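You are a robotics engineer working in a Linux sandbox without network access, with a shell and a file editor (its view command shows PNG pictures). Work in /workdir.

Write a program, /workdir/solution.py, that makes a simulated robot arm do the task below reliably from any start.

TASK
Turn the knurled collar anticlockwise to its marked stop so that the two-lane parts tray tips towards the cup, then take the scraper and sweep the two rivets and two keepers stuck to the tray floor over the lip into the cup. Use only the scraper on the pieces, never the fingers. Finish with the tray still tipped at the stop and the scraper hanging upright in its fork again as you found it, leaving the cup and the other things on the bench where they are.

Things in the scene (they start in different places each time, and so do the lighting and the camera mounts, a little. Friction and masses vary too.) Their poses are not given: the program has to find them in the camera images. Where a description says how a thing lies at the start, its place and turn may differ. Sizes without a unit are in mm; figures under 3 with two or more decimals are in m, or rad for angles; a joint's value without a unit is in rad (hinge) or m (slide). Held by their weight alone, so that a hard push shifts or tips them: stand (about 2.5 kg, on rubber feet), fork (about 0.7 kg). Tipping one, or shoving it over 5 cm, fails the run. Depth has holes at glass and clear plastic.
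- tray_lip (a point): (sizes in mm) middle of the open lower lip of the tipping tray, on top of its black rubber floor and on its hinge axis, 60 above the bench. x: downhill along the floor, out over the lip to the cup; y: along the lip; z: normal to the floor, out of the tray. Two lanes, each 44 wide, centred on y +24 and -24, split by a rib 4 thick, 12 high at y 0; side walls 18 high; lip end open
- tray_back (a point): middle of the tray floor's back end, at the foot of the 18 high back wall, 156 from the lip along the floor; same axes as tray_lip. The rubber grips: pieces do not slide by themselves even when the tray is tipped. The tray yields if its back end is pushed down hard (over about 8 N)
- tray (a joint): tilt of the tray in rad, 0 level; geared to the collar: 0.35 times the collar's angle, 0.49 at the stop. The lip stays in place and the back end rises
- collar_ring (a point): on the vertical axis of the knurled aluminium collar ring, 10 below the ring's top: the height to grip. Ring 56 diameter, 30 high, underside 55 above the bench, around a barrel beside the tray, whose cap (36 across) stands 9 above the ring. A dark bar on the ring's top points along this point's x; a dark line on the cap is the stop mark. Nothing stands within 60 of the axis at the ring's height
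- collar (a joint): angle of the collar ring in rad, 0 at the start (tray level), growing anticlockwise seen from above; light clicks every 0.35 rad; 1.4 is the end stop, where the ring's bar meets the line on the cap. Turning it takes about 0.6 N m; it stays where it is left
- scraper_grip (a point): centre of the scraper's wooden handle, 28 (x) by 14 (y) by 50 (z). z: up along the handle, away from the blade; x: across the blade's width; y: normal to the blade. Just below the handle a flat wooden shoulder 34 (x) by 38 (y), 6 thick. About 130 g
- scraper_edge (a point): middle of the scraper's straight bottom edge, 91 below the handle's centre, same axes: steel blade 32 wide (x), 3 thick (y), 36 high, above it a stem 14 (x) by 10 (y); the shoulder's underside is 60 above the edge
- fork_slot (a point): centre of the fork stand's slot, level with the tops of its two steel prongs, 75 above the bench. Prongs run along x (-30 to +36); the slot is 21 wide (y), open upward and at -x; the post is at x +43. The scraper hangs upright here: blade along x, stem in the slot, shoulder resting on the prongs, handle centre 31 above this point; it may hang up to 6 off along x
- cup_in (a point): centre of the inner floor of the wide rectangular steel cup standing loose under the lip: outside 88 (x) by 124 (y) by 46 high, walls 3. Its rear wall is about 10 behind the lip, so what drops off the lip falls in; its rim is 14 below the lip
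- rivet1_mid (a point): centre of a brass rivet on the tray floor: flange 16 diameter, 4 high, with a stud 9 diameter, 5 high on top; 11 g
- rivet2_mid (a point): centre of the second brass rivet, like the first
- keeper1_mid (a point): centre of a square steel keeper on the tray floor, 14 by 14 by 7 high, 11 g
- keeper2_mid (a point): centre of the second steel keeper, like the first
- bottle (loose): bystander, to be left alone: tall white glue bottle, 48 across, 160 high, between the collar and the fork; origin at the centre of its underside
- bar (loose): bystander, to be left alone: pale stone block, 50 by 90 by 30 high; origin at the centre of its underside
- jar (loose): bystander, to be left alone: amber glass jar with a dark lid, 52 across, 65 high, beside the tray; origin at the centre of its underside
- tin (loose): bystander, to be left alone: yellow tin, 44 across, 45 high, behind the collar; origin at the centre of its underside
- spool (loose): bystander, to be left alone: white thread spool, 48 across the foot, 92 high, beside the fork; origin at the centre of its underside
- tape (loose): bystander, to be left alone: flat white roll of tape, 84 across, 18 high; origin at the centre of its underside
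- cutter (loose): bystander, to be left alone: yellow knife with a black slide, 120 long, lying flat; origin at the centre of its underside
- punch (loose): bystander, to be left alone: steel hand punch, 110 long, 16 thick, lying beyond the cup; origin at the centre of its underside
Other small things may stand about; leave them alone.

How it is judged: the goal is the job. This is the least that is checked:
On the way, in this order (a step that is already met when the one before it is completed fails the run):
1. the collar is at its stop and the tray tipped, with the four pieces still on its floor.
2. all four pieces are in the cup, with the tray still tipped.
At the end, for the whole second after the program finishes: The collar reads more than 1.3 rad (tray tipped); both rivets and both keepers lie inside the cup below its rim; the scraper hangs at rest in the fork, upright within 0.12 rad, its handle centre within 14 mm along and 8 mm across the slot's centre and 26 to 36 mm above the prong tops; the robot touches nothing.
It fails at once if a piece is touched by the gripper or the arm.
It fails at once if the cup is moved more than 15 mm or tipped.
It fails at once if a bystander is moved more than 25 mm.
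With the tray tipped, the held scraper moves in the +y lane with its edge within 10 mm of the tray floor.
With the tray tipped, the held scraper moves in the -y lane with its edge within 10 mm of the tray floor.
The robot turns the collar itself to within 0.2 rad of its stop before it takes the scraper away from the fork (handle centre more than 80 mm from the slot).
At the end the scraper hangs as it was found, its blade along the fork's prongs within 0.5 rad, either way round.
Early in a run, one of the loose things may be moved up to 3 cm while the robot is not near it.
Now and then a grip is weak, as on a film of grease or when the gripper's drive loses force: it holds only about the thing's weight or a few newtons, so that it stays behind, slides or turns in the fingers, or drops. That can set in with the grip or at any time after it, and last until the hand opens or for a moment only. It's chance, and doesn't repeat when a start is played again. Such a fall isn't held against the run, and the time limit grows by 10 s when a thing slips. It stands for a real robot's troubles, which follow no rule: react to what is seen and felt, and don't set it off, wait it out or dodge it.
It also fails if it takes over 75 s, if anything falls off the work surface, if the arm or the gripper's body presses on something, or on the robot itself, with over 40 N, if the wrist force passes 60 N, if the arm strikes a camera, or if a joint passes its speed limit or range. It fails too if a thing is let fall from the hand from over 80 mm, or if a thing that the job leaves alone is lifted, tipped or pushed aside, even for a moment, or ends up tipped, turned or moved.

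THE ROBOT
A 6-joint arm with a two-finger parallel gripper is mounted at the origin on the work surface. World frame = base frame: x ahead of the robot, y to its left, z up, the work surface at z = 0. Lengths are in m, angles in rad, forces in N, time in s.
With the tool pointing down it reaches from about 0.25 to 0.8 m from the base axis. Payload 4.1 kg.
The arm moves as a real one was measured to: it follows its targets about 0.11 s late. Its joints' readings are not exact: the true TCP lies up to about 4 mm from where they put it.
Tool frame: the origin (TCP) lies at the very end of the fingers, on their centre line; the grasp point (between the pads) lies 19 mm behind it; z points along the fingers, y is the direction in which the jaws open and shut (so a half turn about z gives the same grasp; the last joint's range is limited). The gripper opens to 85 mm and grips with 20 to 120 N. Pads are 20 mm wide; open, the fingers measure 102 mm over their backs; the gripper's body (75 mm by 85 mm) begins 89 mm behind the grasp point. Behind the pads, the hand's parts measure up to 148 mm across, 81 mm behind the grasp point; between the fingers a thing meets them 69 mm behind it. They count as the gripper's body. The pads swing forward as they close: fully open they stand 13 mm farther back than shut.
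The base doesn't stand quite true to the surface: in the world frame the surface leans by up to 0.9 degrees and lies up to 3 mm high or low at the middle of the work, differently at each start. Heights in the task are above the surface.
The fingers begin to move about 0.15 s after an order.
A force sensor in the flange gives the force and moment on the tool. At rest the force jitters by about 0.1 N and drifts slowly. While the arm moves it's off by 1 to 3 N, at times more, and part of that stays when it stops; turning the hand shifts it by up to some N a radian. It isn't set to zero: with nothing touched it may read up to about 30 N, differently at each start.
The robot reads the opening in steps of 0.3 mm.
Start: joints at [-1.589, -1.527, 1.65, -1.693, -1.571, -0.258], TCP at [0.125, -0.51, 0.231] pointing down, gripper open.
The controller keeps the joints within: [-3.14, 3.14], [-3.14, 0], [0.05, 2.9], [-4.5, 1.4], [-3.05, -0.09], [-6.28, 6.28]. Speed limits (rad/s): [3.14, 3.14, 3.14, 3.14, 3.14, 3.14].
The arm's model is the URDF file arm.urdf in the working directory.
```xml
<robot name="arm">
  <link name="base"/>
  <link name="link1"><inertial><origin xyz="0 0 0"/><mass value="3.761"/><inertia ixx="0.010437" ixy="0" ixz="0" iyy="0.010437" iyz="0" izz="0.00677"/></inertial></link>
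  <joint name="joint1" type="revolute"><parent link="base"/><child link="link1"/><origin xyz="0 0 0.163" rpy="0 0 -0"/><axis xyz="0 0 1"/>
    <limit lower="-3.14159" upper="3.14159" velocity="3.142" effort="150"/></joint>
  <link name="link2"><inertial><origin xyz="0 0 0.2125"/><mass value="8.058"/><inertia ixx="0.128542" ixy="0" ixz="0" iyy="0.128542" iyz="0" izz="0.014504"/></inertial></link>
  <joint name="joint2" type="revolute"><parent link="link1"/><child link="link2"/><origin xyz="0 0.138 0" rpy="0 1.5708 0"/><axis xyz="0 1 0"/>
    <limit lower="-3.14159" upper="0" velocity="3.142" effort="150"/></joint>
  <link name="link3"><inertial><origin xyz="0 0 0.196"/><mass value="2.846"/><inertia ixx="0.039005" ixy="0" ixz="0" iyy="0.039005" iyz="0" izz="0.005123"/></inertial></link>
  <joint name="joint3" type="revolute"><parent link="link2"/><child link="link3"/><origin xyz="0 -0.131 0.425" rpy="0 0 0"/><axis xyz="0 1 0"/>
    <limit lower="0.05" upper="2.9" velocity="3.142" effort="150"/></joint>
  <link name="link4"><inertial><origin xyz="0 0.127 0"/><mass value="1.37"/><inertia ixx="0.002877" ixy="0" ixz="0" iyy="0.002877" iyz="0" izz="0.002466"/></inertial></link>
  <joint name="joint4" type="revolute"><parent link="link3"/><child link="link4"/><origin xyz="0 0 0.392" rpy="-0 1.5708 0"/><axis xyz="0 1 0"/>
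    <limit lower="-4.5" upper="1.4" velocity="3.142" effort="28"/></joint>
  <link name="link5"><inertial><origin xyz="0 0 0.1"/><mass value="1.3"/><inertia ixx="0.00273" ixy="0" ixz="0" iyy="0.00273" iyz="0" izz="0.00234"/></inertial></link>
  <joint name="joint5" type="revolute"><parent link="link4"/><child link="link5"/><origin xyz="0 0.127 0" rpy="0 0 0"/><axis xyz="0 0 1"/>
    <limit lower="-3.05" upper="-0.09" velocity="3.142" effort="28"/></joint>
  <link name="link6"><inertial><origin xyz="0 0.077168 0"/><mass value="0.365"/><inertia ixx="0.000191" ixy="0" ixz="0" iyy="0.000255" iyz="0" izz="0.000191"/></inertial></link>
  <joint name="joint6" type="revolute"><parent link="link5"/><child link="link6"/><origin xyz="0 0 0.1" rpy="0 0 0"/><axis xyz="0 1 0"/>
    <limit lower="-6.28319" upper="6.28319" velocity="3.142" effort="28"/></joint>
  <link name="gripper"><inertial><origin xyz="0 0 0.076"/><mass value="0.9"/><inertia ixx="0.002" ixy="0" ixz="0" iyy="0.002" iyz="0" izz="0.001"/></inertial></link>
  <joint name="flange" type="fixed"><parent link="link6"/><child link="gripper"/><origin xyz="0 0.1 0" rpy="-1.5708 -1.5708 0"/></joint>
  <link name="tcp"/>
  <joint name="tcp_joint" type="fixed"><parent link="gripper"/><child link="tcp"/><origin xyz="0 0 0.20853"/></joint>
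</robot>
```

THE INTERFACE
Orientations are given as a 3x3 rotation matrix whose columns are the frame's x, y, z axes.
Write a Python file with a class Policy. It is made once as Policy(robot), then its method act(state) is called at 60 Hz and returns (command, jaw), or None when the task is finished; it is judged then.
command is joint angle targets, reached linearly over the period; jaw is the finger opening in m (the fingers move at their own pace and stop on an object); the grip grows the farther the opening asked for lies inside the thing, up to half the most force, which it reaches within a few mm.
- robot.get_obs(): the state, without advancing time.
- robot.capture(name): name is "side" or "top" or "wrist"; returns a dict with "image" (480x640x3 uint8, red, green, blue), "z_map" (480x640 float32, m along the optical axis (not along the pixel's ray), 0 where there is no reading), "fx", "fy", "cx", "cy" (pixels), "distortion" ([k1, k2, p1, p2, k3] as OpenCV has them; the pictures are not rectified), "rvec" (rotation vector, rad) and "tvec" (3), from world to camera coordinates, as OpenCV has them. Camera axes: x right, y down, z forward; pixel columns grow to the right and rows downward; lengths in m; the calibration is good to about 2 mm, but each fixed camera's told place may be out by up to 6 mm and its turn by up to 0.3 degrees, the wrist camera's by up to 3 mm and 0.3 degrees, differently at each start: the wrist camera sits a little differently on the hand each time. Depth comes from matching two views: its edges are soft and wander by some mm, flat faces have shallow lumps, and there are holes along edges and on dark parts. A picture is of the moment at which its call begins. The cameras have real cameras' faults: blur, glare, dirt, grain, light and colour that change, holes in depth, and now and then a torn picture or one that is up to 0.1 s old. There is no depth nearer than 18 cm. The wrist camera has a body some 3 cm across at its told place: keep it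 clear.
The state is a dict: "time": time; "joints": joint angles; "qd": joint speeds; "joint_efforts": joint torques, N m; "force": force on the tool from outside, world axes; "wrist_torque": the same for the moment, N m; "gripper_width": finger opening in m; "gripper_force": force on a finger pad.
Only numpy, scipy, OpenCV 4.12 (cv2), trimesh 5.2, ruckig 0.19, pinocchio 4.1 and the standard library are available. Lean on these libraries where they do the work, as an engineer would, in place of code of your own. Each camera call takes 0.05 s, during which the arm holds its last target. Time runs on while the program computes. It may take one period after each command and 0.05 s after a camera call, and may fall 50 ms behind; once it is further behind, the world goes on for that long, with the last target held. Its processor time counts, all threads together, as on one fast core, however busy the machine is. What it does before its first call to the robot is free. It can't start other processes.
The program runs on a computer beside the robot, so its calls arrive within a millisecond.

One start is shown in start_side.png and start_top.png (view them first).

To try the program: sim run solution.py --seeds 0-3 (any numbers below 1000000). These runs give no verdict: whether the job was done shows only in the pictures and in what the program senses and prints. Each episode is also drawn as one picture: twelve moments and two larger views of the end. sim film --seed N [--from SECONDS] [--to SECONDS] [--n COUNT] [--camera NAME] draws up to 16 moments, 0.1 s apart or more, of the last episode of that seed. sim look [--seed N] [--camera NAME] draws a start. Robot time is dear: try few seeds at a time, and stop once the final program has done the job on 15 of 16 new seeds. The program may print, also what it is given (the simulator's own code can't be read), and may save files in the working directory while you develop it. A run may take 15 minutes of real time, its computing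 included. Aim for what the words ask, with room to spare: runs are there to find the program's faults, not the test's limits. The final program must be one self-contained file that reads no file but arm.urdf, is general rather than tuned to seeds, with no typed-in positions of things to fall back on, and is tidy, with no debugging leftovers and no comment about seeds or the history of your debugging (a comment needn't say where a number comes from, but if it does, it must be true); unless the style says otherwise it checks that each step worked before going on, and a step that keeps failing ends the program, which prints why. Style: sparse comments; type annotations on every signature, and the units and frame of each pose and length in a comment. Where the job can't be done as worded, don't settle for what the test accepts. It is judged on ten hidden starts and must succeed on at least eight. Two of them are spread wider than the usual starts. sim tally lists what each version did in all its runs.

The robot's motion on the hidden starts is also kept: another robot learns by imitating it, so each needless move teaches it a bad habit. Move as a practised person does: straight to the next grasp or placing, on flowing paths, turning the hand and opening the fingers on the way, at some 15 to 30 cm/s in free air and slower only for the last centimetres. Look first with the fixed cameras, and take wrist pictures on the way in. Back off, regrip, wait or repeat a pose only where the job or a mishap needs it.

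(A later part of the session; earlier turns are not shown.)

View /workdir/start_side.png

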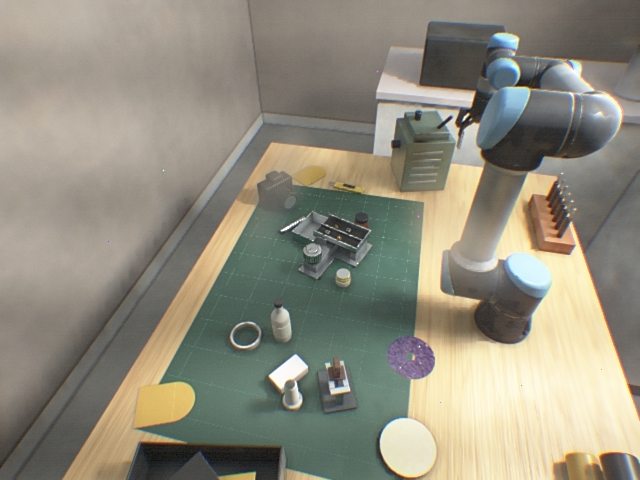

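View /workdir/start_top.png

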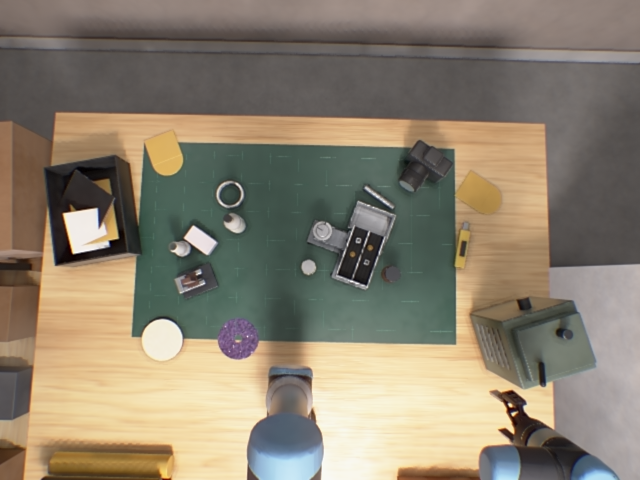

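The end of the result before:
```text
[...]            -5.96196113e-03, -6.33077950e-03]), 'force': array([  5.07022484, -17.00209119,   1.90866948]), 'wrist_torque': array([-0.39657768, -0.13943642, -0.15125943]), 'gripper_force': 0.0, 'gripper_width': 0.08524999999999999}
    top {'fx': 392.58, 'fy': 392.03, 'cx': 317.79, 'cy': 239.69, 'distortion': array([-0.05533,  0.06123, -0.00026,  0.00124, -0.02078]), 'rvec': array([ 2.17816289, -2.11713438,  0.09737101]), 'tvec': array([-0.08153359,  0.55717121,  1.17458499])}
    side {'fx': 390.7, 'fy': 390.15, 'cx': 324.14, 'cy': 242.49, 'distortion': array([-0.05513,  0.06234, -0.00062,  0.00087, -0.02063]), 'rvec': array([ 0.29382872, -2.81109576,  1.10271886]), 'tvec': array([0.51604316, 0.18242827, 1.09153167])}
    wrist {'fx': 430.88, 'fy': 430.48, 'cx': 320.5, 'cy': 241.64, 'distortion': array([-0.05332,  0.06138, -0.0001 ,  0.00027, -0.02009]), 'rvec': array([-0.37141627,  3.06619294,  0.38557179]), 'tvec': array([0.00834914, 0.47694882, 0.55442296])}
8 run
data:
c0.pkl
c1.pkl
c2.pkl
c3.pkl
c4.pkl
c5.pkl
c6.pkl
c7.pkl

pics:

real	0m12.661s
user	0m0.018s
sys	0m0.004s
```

```bash
cd /workdir; mv data/c4.pkl data/t; mv data/c5.pkl data/c4.pkl; mv data/t data/c5.pkl; cat > dev/v.py <<'E'
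import pickle, numpy as np, cv2
def cloud(c):
    K=np.array([[c['fx'],0,c['cx']],[0,c['fy'],c['cy']],[0,0,1]])
    u,v=np.meshgrid(np.arange(640.),np.arange(480.))
    n=cv2.undistortPoints(np.stack([u,v],-1).reshape(-1,1,2),K,c['distortion']).reshape(480,640,2)
    P=np.concatenate([n,np.ones((480,640,1))],-1)*c['z_map'][...,None]
    R=cv2.Rodrigues(c['rvec'])[0]
    W=(P-c['tvec'])@R
    W[c['z_map']==0]=np.nan
    return W
def hm(W,lo=-0.01,hi=0.14):
    z=W[...,2]
    im=cv2.applyColorMap(np.clip(np.nan_to_num((z-lo)/(hi-lo))*255,0,255).astype(np.uint8),cv2.COLORMAP_TURBO)
    im[np.isnan(z)]=0
    return im
if __name__=='__main__':
    ims=[];
    for k in range(8):
        d=pickle.load(open(f'data/c{k}.pkl','rb'))
        c=d['top'][0]
        a=c['image'][...,::-1];b=hm(cloud(c))
        ims.append(np.hstack([cv2.resize(x[110:370,110:510],None,fx=2,fy=2,interpolation=cv2.INTER_CUBIC if x is a else 0) for x in (a,b)]))
        if k==0:
            for n in d:
                if n!='obs':
                    R=cv2.Rodrigues(d[n][0]['rvec'])[0];print(n,-R.T@d[n][0]['tvec'],R.T)
    cv2.imwrite('pics/a.png',np.vstack(ims[:3]));cv2.imwrite('pics/b.png',np.vstack(ims[3:6]));cv2.imwrite('pics/c.png',np.vstack(ims[6:]))
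    d=pickle.load(open(f'data/c0.pkl','rb'))
    cv2.imwrite('pics/d.png',np.vstack([np.hstack([d[n][0]['image'][...,::-1],hm(cloud(d[n][0]))]) for n in ['side','wrist']]))
E
python dev/v.py
```

View /workdir/pics/a.png

View /workdir/pics/b.png

View /workdir/pics/c.png

View /workdir/pics/d.png

```text
top [ 0.44767385 -0.09683795  1.22678948] [[-0.00734565 -0.99521208  0.09746263]
 [-0.99995332  0.00792232  0.00553117]
 [-0.00627682 -0.09741745 -0.99522382]]
side [0.36882231 0.71124894 0.91657922] [[-0.96959973 -0.1823956   0.16312023]
 [-0.24434158  0.68579714 -0.68555049]
 [ 0.013174   -0.70456662 -0.70951555]]
wrist [ 0.15072751 -0.58010356  0.41914923] [[-0.97110707 -0.23145511 -0.0581343 ]
 [-0.23864221  0.94084418  0.24054547]
 [-0.00098016  0.2474687  -0.96889539]]
```

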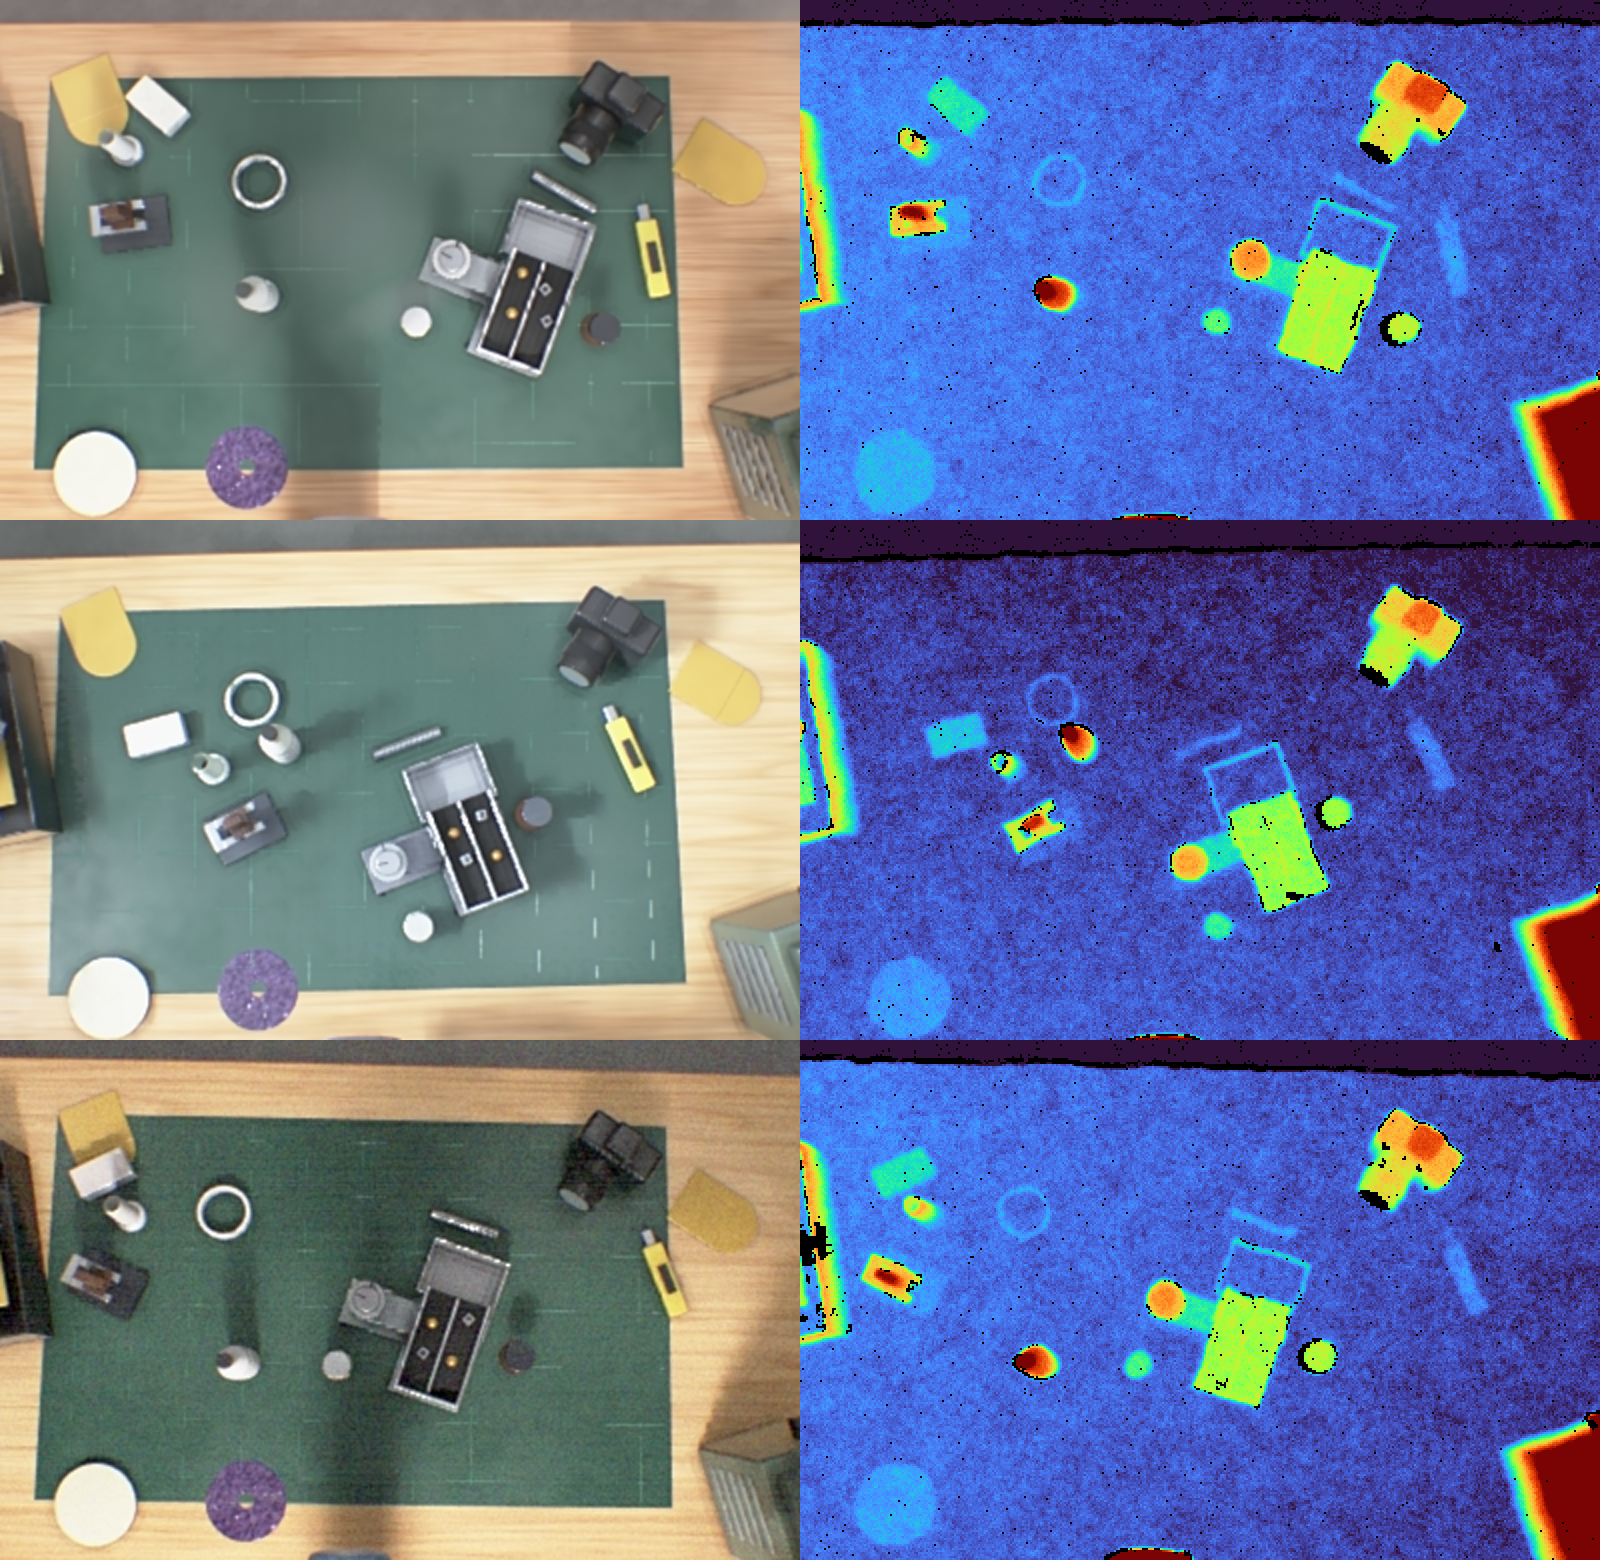

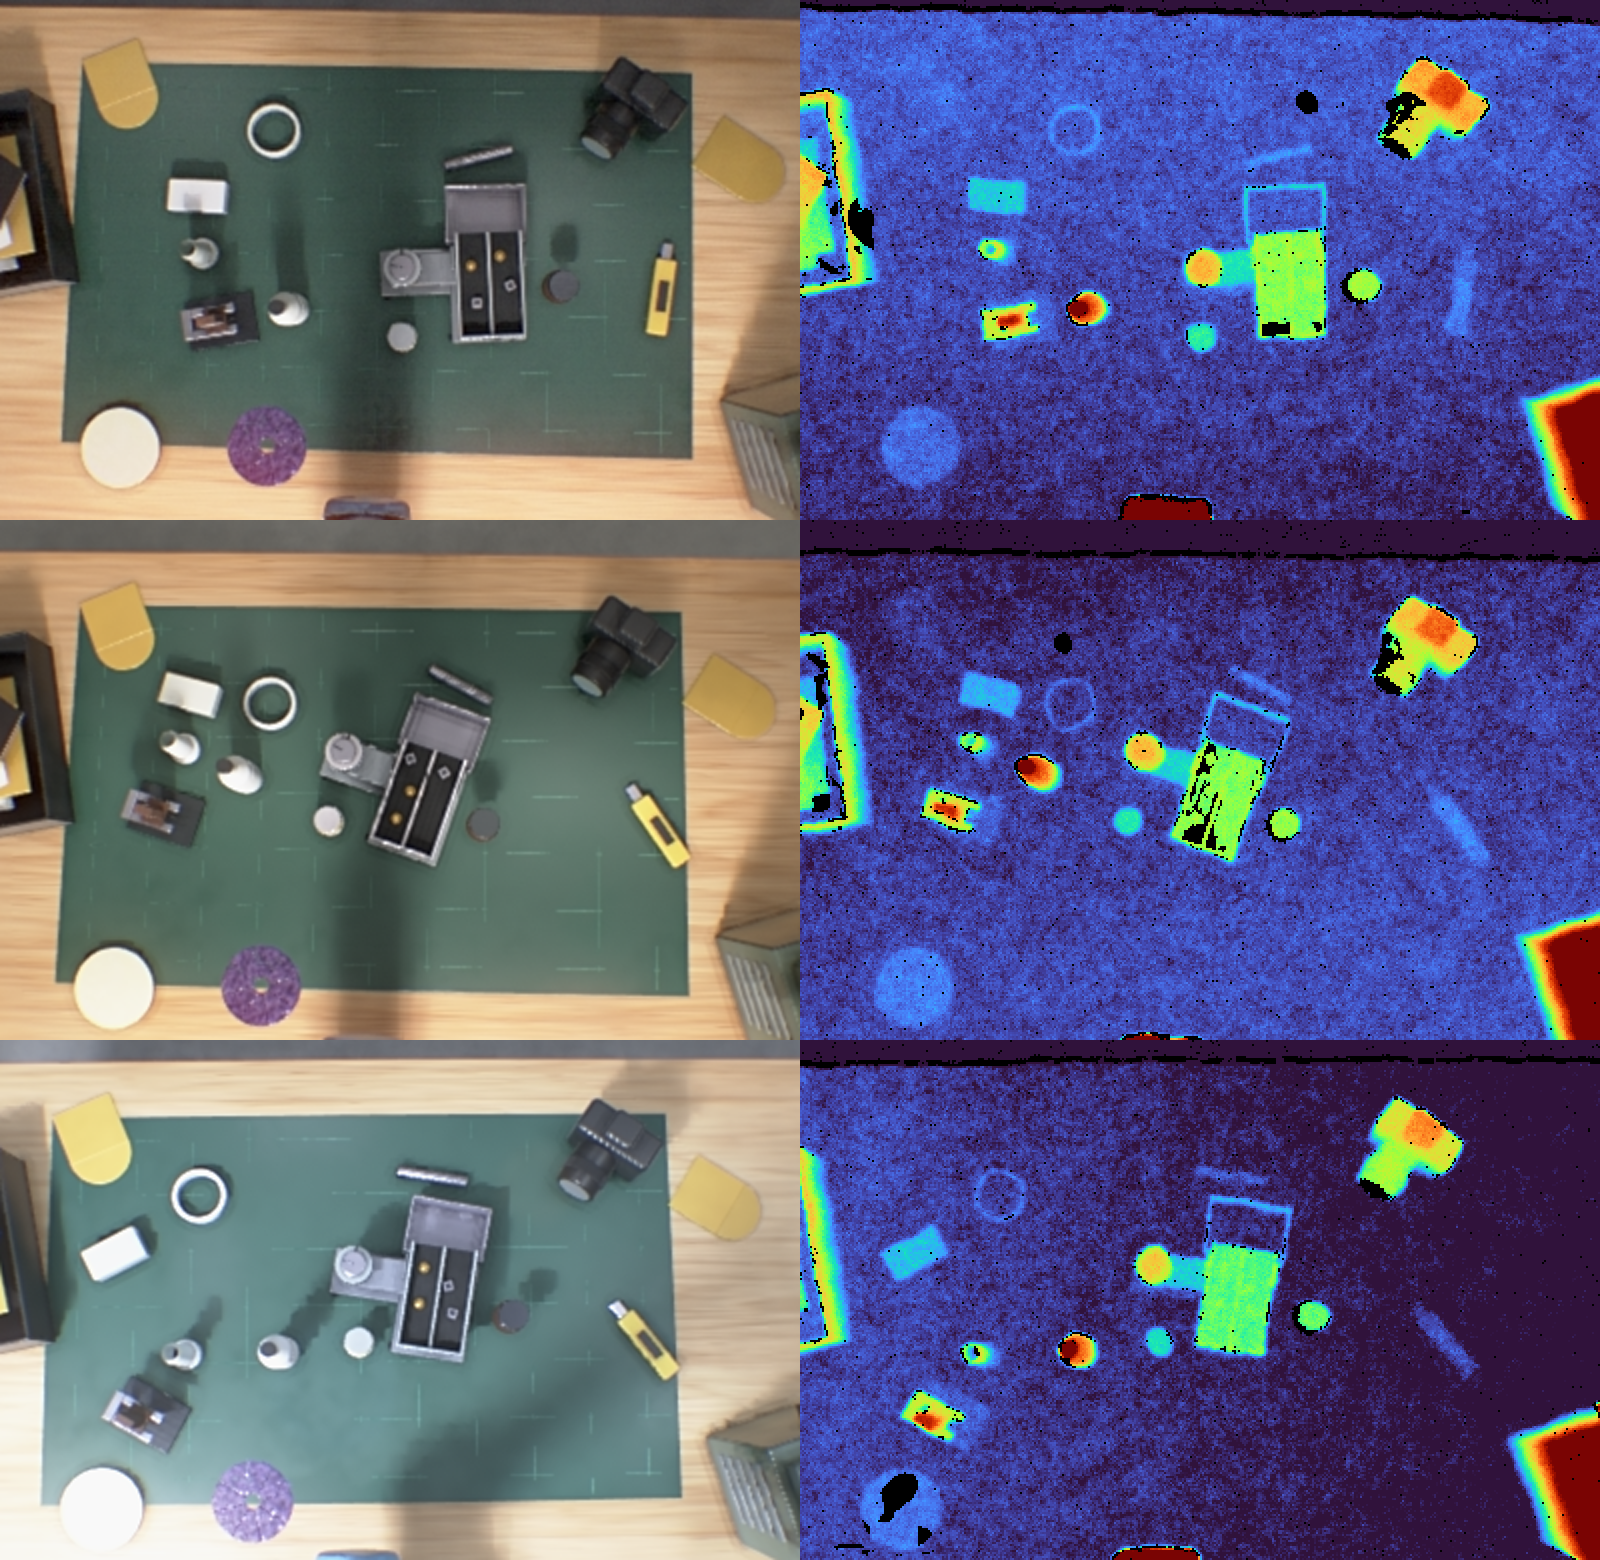

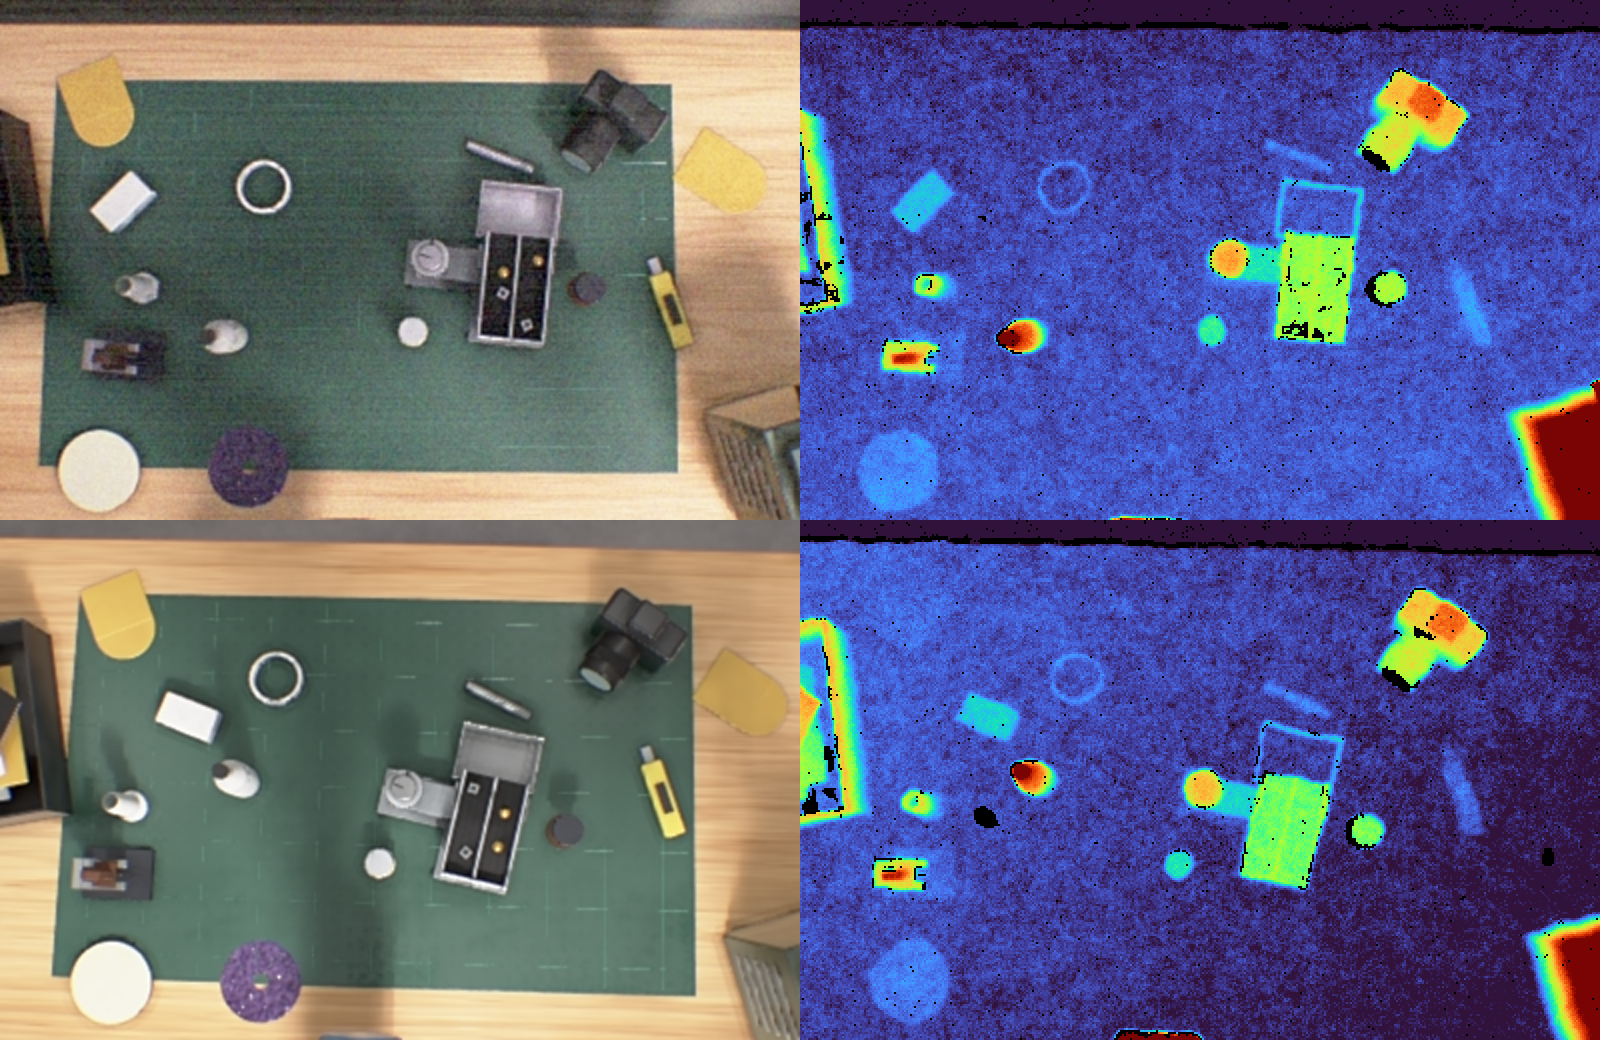

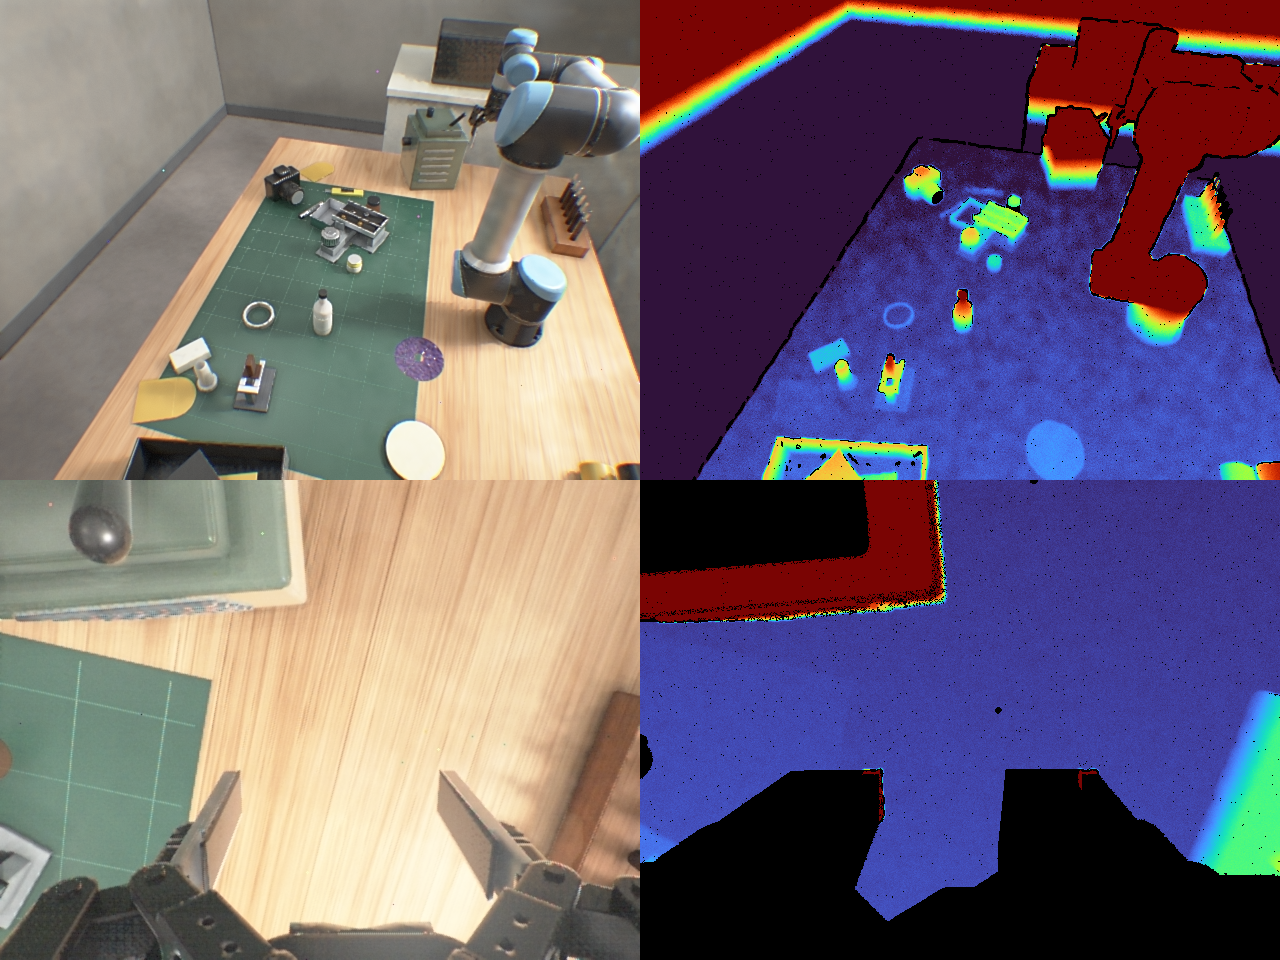

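```bash
cd /workdir; cat > dev/v2.py <<'E'
import sys; sys.path.insert(0,'dev')
from v import *
import pinocchio as pin
np.set_printoptions(precision=4,suppress=True)
m=pin.buildModelFromUrdf('arm.urdf');D=m.createData();f=m.getFrameId('tcp')
rows=[]
for k in range(8):
    d=pickle.load(open(f'data/c{k}.pkl','rb'));c=d['wrist'][0]
    pin.framesForwardKinematics(m,D,d['obs']['joints']);T=D.oMf[f].homogeneous
    C=np.eye(4);C[:3,:3]=cv2.Rodrigues(c['rvec'])[0];C[:3,3]=c['tvec']
    X=C@T
    if k==0: print(T,np.linalg.inv(X))
    K=np.array([[c['fx'],0,c['cx']],[0,c['fy'],c['cy']],[0,0,1]])
    pts=np.array([[x,y,z] for y in(-.0425,.0425) for x in(-.01,.01) for z in(-.013,-.05)])
    uv=cv2.projectPoints(pts,cv2.Rodrigues(X[:3,:3])[0],X[:3,3],K,c['distortion'])[0][:,0]
    im=cv2.resize(c['image'][270:430,160:520,::-1],None,fx=2.5,fy=2.5,interpolation=cv2.INTER_CUBIC)
    for p in uv: cv2.circle(im,tuple(np.round((p-[160,270]+.5)*2.5-.5).astype(int)),2,(0,0,255),-1)
    rows.append(im)
    z=c['z_map'][280:335]; 
    print(k,[ (np.median(s[(s>0)&(s<.2)]),((s>0)&(s<.2)).sum()) for s in(z[:,200:260],z[:,420:480])])
    W=cloud(d['top'][0]); 
    ok=np.isfinite(W[...,2])&(abs(W[...,2])<.025)&(W[...,0]>.28)&(W[...,0]<.78)&(abs(W[...,1])<.45)
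    P=W[ok];A=np.c_[P[:,:2]-[.5,0],np.ones(len(P))];co=np.linalg.lstsq(A,P[:,2],rcond=None)[0];print(' top plane',co,np.std(P[:,2]-A@co))
    W2=cloud(c);ok=np.isfinite(W2[...,2])&(abs(W2[...,2])<.015);P=W2[ok];A=np.c_[P[:,:2]-[.15,-.5],np.ones(len(P))];co=np.linalg.lstsq(A,P[:,2],rcond=None)[0];print(' wrist plane',co,np.std(P[:,2]-A@co))
cv2.imwrite('pics/a.png',np.vstack([np.hstack(rows[i:i+2]) for i in range(0,8,2)]))
g=np.zeros((240,320),np.float32)
for n in('top','side'):
  W=cloud(d[n][0]).reshape(-1,3);W=W[np.isfinite(W[:,2])]
  i=((1.0-W[:,0])/.005).astype(int);j=((.8-W[:,1])/.005).astype(int);ok=(i>=0)&(i<240)&(j>=0)&(j<320)
  np.maximum.at(g,(i[ok],j[ok]),W[ok,2])
im=cv2.resize(cv2.applyColorMap(np.clip(g/.35*255,0,255).astype(np.uint8),cv2.COLORMAP_TURBO),None,fx=4,fy=4,interpolation=0)
for x in range(0,1280,80): cv2.line(im,(x,0),(x,960),(200,200,200),1);cv2.putText(im,f'{.8-x/800:.1f}',(x,12),0,.4,(255,255,255))
for x in range(0,960,80): cv2.line(im,(0,x),(1280,x),(200,200,200),1);cv2.putText(im,f'{1-x/800:.1f}',(0,x+12),0,.4,(255,255,255))
cv2.imwrite('pics/b.png',im); print(g[130:160,260:300].max())
E
python dev/v2.py
```

View /workdir/pics/a.png

View /workdir/pics/b.png

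```text
[[ 0.2375 -0.9714 -0.      0.1247]
 [-0.9714 -0.2375  0.0001 -0.51  ]
 [-0.0001 -0.     -1.      0.2311]
 [ 0.      0.      0.      1.    ]] [[ 0.0012 -0.9689 -0.2474  0.0743]
 [ 1.      0.0014 -0.0006 -0.0086]
 [ 0.001  -0.2474  0.9689 -0.188 ]
 [ 0.      0.      0.      1.    ]]
0 [(np.float32(0.1838645), np.int64(108)), (np.float32(0.18412256), np.int64(94))]
 top plane [0.     0.0092 0.0102] 0.0037864639387617982
 wrist plane [-0.0004  0.0141 -0.0001] 0.0014344978330883217
1 [(np.float32(0.18327478), np.int64(165)), (np.float32(0.1823329), np.int64(82))]
 top plane [-0.0133  0.0041  0.0022] 0.004599367796689499
 wrist plane [-0.0146  0.003   0.0051] 0.0009576213346625499
2 [(np.float32(0.18313242), np.int64(157)), (np.float32(0.18267533), np.int64(102))]
 top plane [0.0067 0.0111 0.007 ] 0.003959851212998744
 wrist plane [-0.0046  0.014  -0.0064] 0.001751260813483906
3 [(np.float32(0.18425405), np.int64(89)), (np.float32(0.18262461), np.int64(76))]
 top plane [0.0149 0.0006 0.0016] 0.004349459158790336
 wrist plane [ 0.0102  0.0121 -0.0088] 0.0025307252340399243
4 [(np.float32(0.18373944), np.int64(188)), (np.float32(0.18379062), np.int64(118))]
 top plane [-0.007  -0.002   0.0005] 0.004949836185986214
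 wrist plane [-0.0113  0.0016  0.0052] 0.0009657118751144688
5 [(np.float32(0.1834421), np.int64(124)), (np.float32(0.18344833), np.int64(96))]
 top plane [ 0.0023  0.0136 -0.0045] 0.004905833745909568
 wrist plane [-0.0049  0.0166 -0.0064] 0.0019124966709909818
6 [(np.float32(0.18345356), np.int64(70)), (np.float32(0.1821663), np.int64(75))]
 top plane [-0.0081 -0.0014  0.0035] 0.004320051927640159
 wrist plane [-0.0124  0.0068  0.0076] 0.0009366629126491829
7 [(np.float32(0.18402901), np.int64(120)), (np.float32(0.18229946), np.int64(75))]
 top plane [ 0.0114  0.0116 -0.001 ] 0.004626490824094078
 wrist plane [ 0.0001  0.0191 -0.0046] 0.0017309868659228349
0.30357727
```

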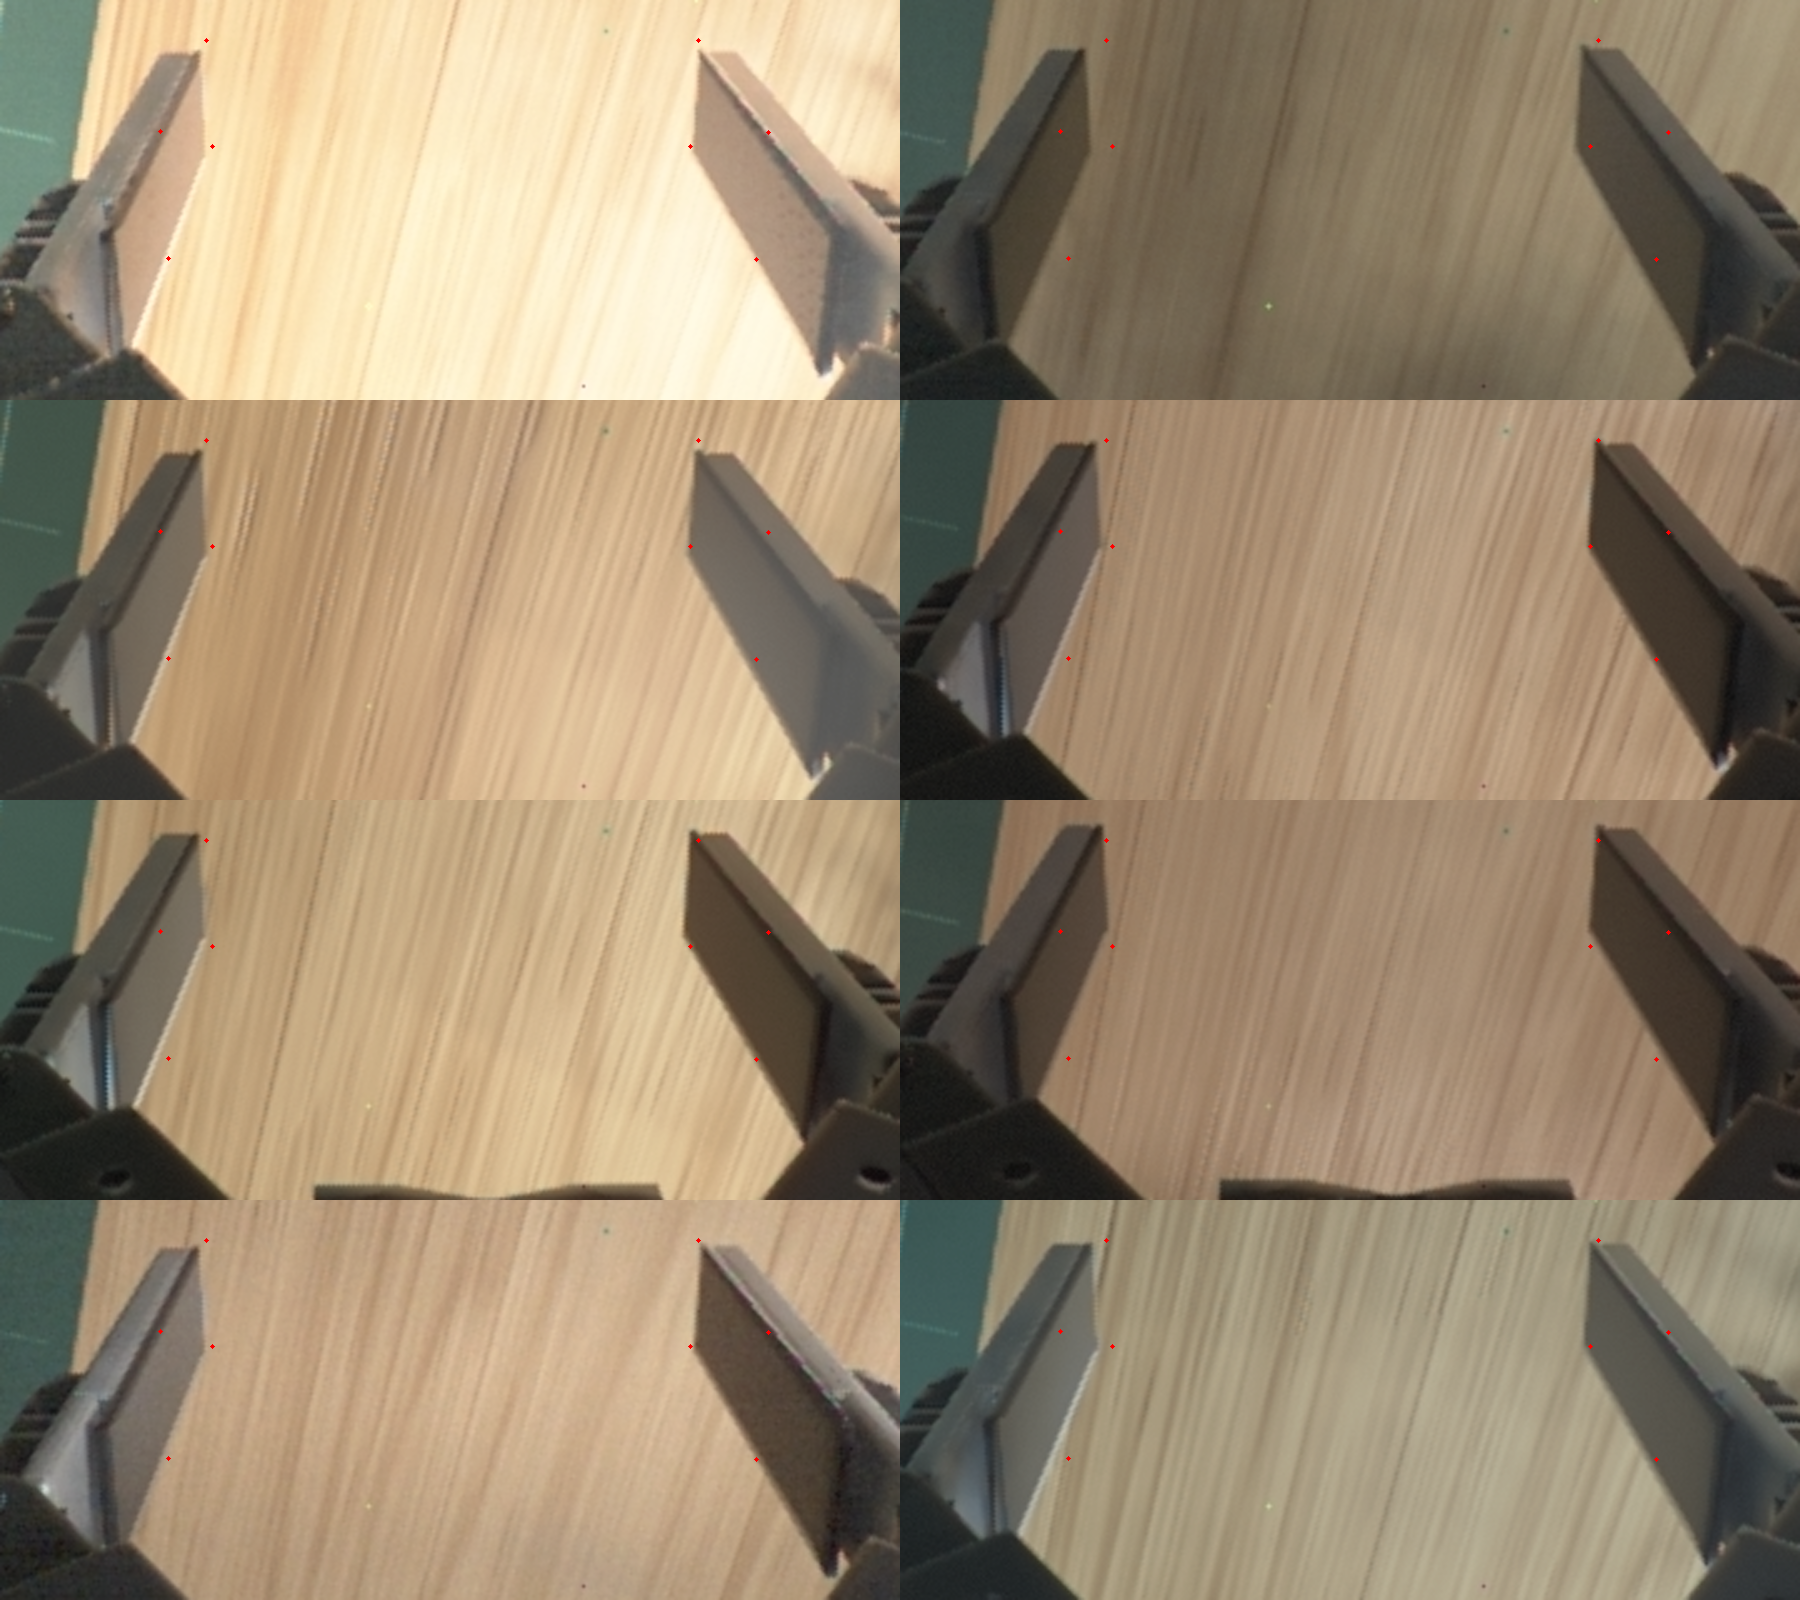

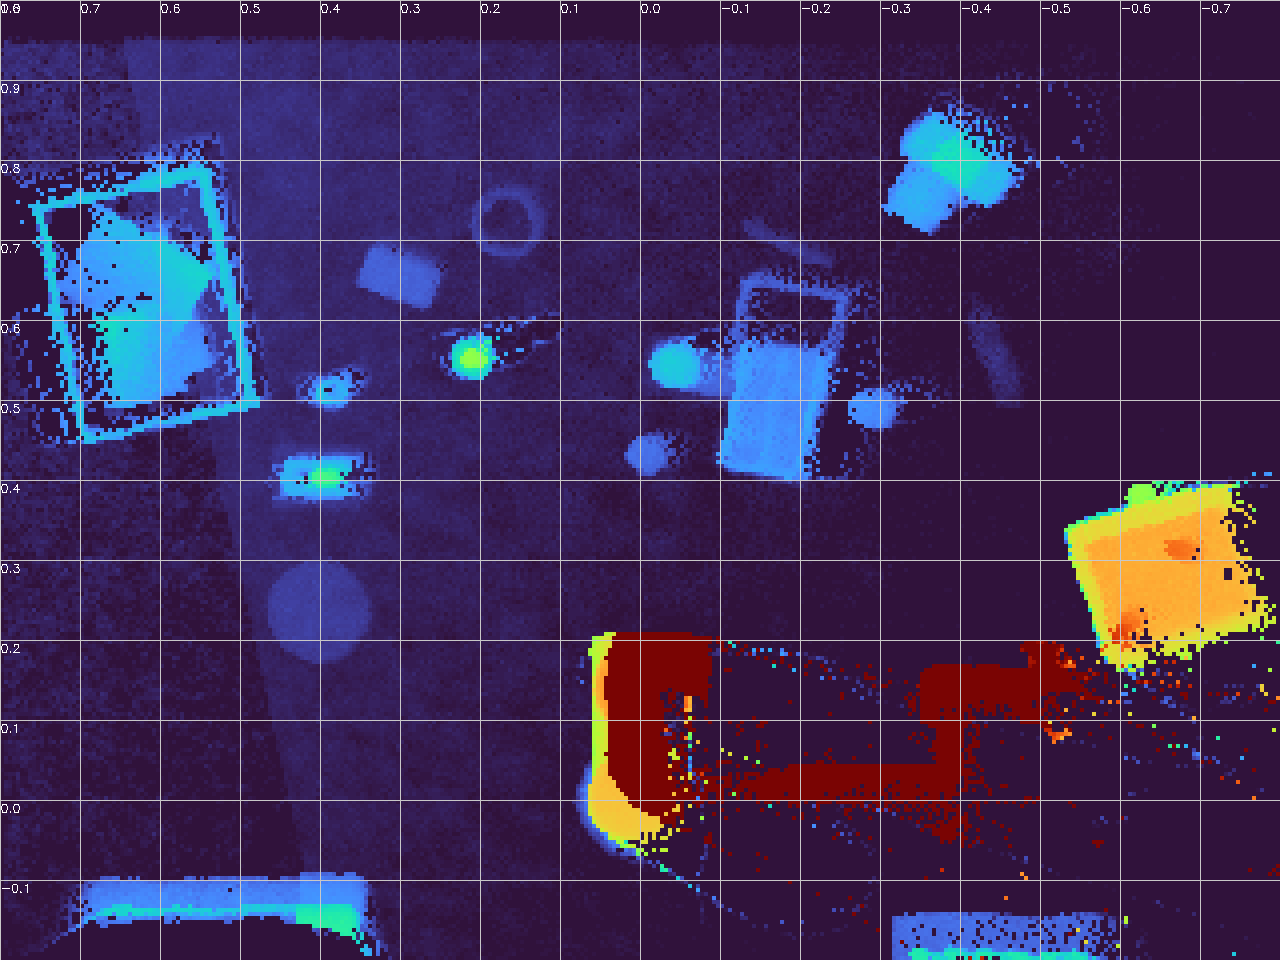

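```bash
cd /workdir; cat > dev/v3.py <<'E'
import sys; sys.path.insert(0,'dev')
from v import *
np.set_printoptions(precision=4,suppress=True)
def ortho(P,o,yaw,half,res):
    c,s=np.cos(yaw),np.sin(yaw);q=(P[:,:2]-o)@np.array([[c,-s],[s,c]])
    n=int(2*half/res);i=((q+half)/res).astype(int);ok=(q>-half).all(1)&(i<n).all(1)
    S=np.zeros((n,n));N=S.copy();np.add.at(S,(i[ok,1],i[ok,0]),P[ok,2]);np.add.at(N,(i[ok,1],i[ok,0]),1)
    return S,N
A=[0,0];B=[0,0];out=[]
for k in range(8):
    d=pickle.load(open(f'data/c{k}.pkl','rb'))
    P=np.vstack([cloud(c).reshape(-1,3) for c in d['top']]);P=P[np.isfinite(P[:,2])]
    P=P[(P[:,0]>.22)&(P[:,0]<.8)&(abs(P[:,1])<.48)]
    X=np.c_[P[:,:2],np.ones(len(P))];ok=abs(P[:,2])<.03
    for t in(.01,.006,.006):
        co=np.linalg.lstsq(X[ok],P[ok,2],rcond=None)[0];ok=abs(P[:,2]-X@co)<t
    P[:,2]-=X@co
    m=np.zeros((250,250),np.uint8);Q=P[P[:,2]>.055];i=((Q[:,:2]+[0,.5])/.004).astype(int);m[i[:,0],i[:,1]]=1
    n,l,st,ce=cv2.connectedComponentsWithStats(cv2.morphologyEx(m,cv2.MORPH_CLOSE,np.ones((2,2))))
    L=l[i[:,0]+1,i[:,1]+1];r={}
    for j in range(1,n):
        q=Q[L==j]
        if len(q)<60: continue
        (c,s,a)=cv2.minAreaRect(q[:,:2].astype(np.float32)*1000);top=np.percentile(q[:,2],97);a=np.radians(a)+(np.pi/2 if s[1]>s[0] else 0)
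        c=np.array(c)/1000
        if max(s)>140 and min(s)>80 and top<.09: r['tray']=(c,(a+np.pi/2)%np.pi-np.pi/2)
        if 50<min(s) and max(s)<70 and .085<top<.105: r['col']=c
        if .115<top<.14 and max(s)<115 and c[1]>0 and max(s)>70: r['fork']=(q[q[:,2]>.11,:2].mean(0),a%np.pi)
    print(k,r)
    for acc,key,h in((A,'tray',.18),(B,'fork',.09)):
        if key in r:
            S,N=ortho(P,*r[key],h,.003);acc[0]=acc[0]+S;acc[1]=acc[1]+N
    out.append(r)
pickle.dump(out,open('data/rough.pk','wb'))
cv2.imwrite('pics/a.png',np.hstack([cv2.resize(hm((a[0]/np.where(a[1]>0,a[1],np.nan))[::-1,:,None].repeat(3,2)),(720,720),interpolation=0) for a in(A,B)]))
E
python dev/v3.py
```

View /workdir/pics/a.png

```text
0 {'tray': (array([ 0.4861, -0.2513]), np.float64(-0.3553386600304389)), 'col': array([ 0.5595, -0.1424]), 'fork': (array([0.6271, 0.3411]), np.float64(1.6712093093458427))}
1 {'tray': (array([ 0.4483, -0.1626]), np.float64(0.3386620118633896)), 'col': array([ 0.4358, -0.0313]), 'fork': (array([0.4958, 0.1883]), np.float64(2.0274837792161997))}
2 {'tray': (array([ 0.493 , -0.1296]), np.float64(-0.2662701694791201)), 'col': array([ 0.5611, -0.0142]), 'fork': (array([0.5816, 0.3869]), np.float64(1.1564330954186504))}
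3 {'fork': (array([0.4402, 0.2323]), np.float64(1.7519146834483639)), 'tray': (array([ 0.5053, -0.1734]), np.float64(0.022957973672325993)), 'col': array([ 0.5289, -0.0455])}
4 {'tray': (array([ 0.5343, -0.0708]), np.float64(-0.3331972718855738)), 'fork': (array([0.5092, 0.3233]), np.float64(1.227079968077673)), 'col': array([0.6049, 0.0421])}
5 {'fork': (array([0.3792, 0.3255]), np.float64(1.094271453466784)), 'tray': (array([ 0.5512, -0.1155]), np.float64(-0.20444115634740445)), 'col': array([0.6032, 0.0062])}
6 {'fork': (array([0.4127, 0.3505]), np.float64(1.5875066899571675)), 'tray': (array([ 0.5255, -0.2417]), np.float64(-0.05427682091246844)), 'col': array([ 0.5673, -0.1114])}
7 {'fork': (array([0.399 , 0.3895]), np.float64(1.6037532656961957)), 'tray': (array([ 0.4843, -0.1714]), np.float64(-0.17170438180566006)), 'col': array([ 0.5429, -0.0467])}
```

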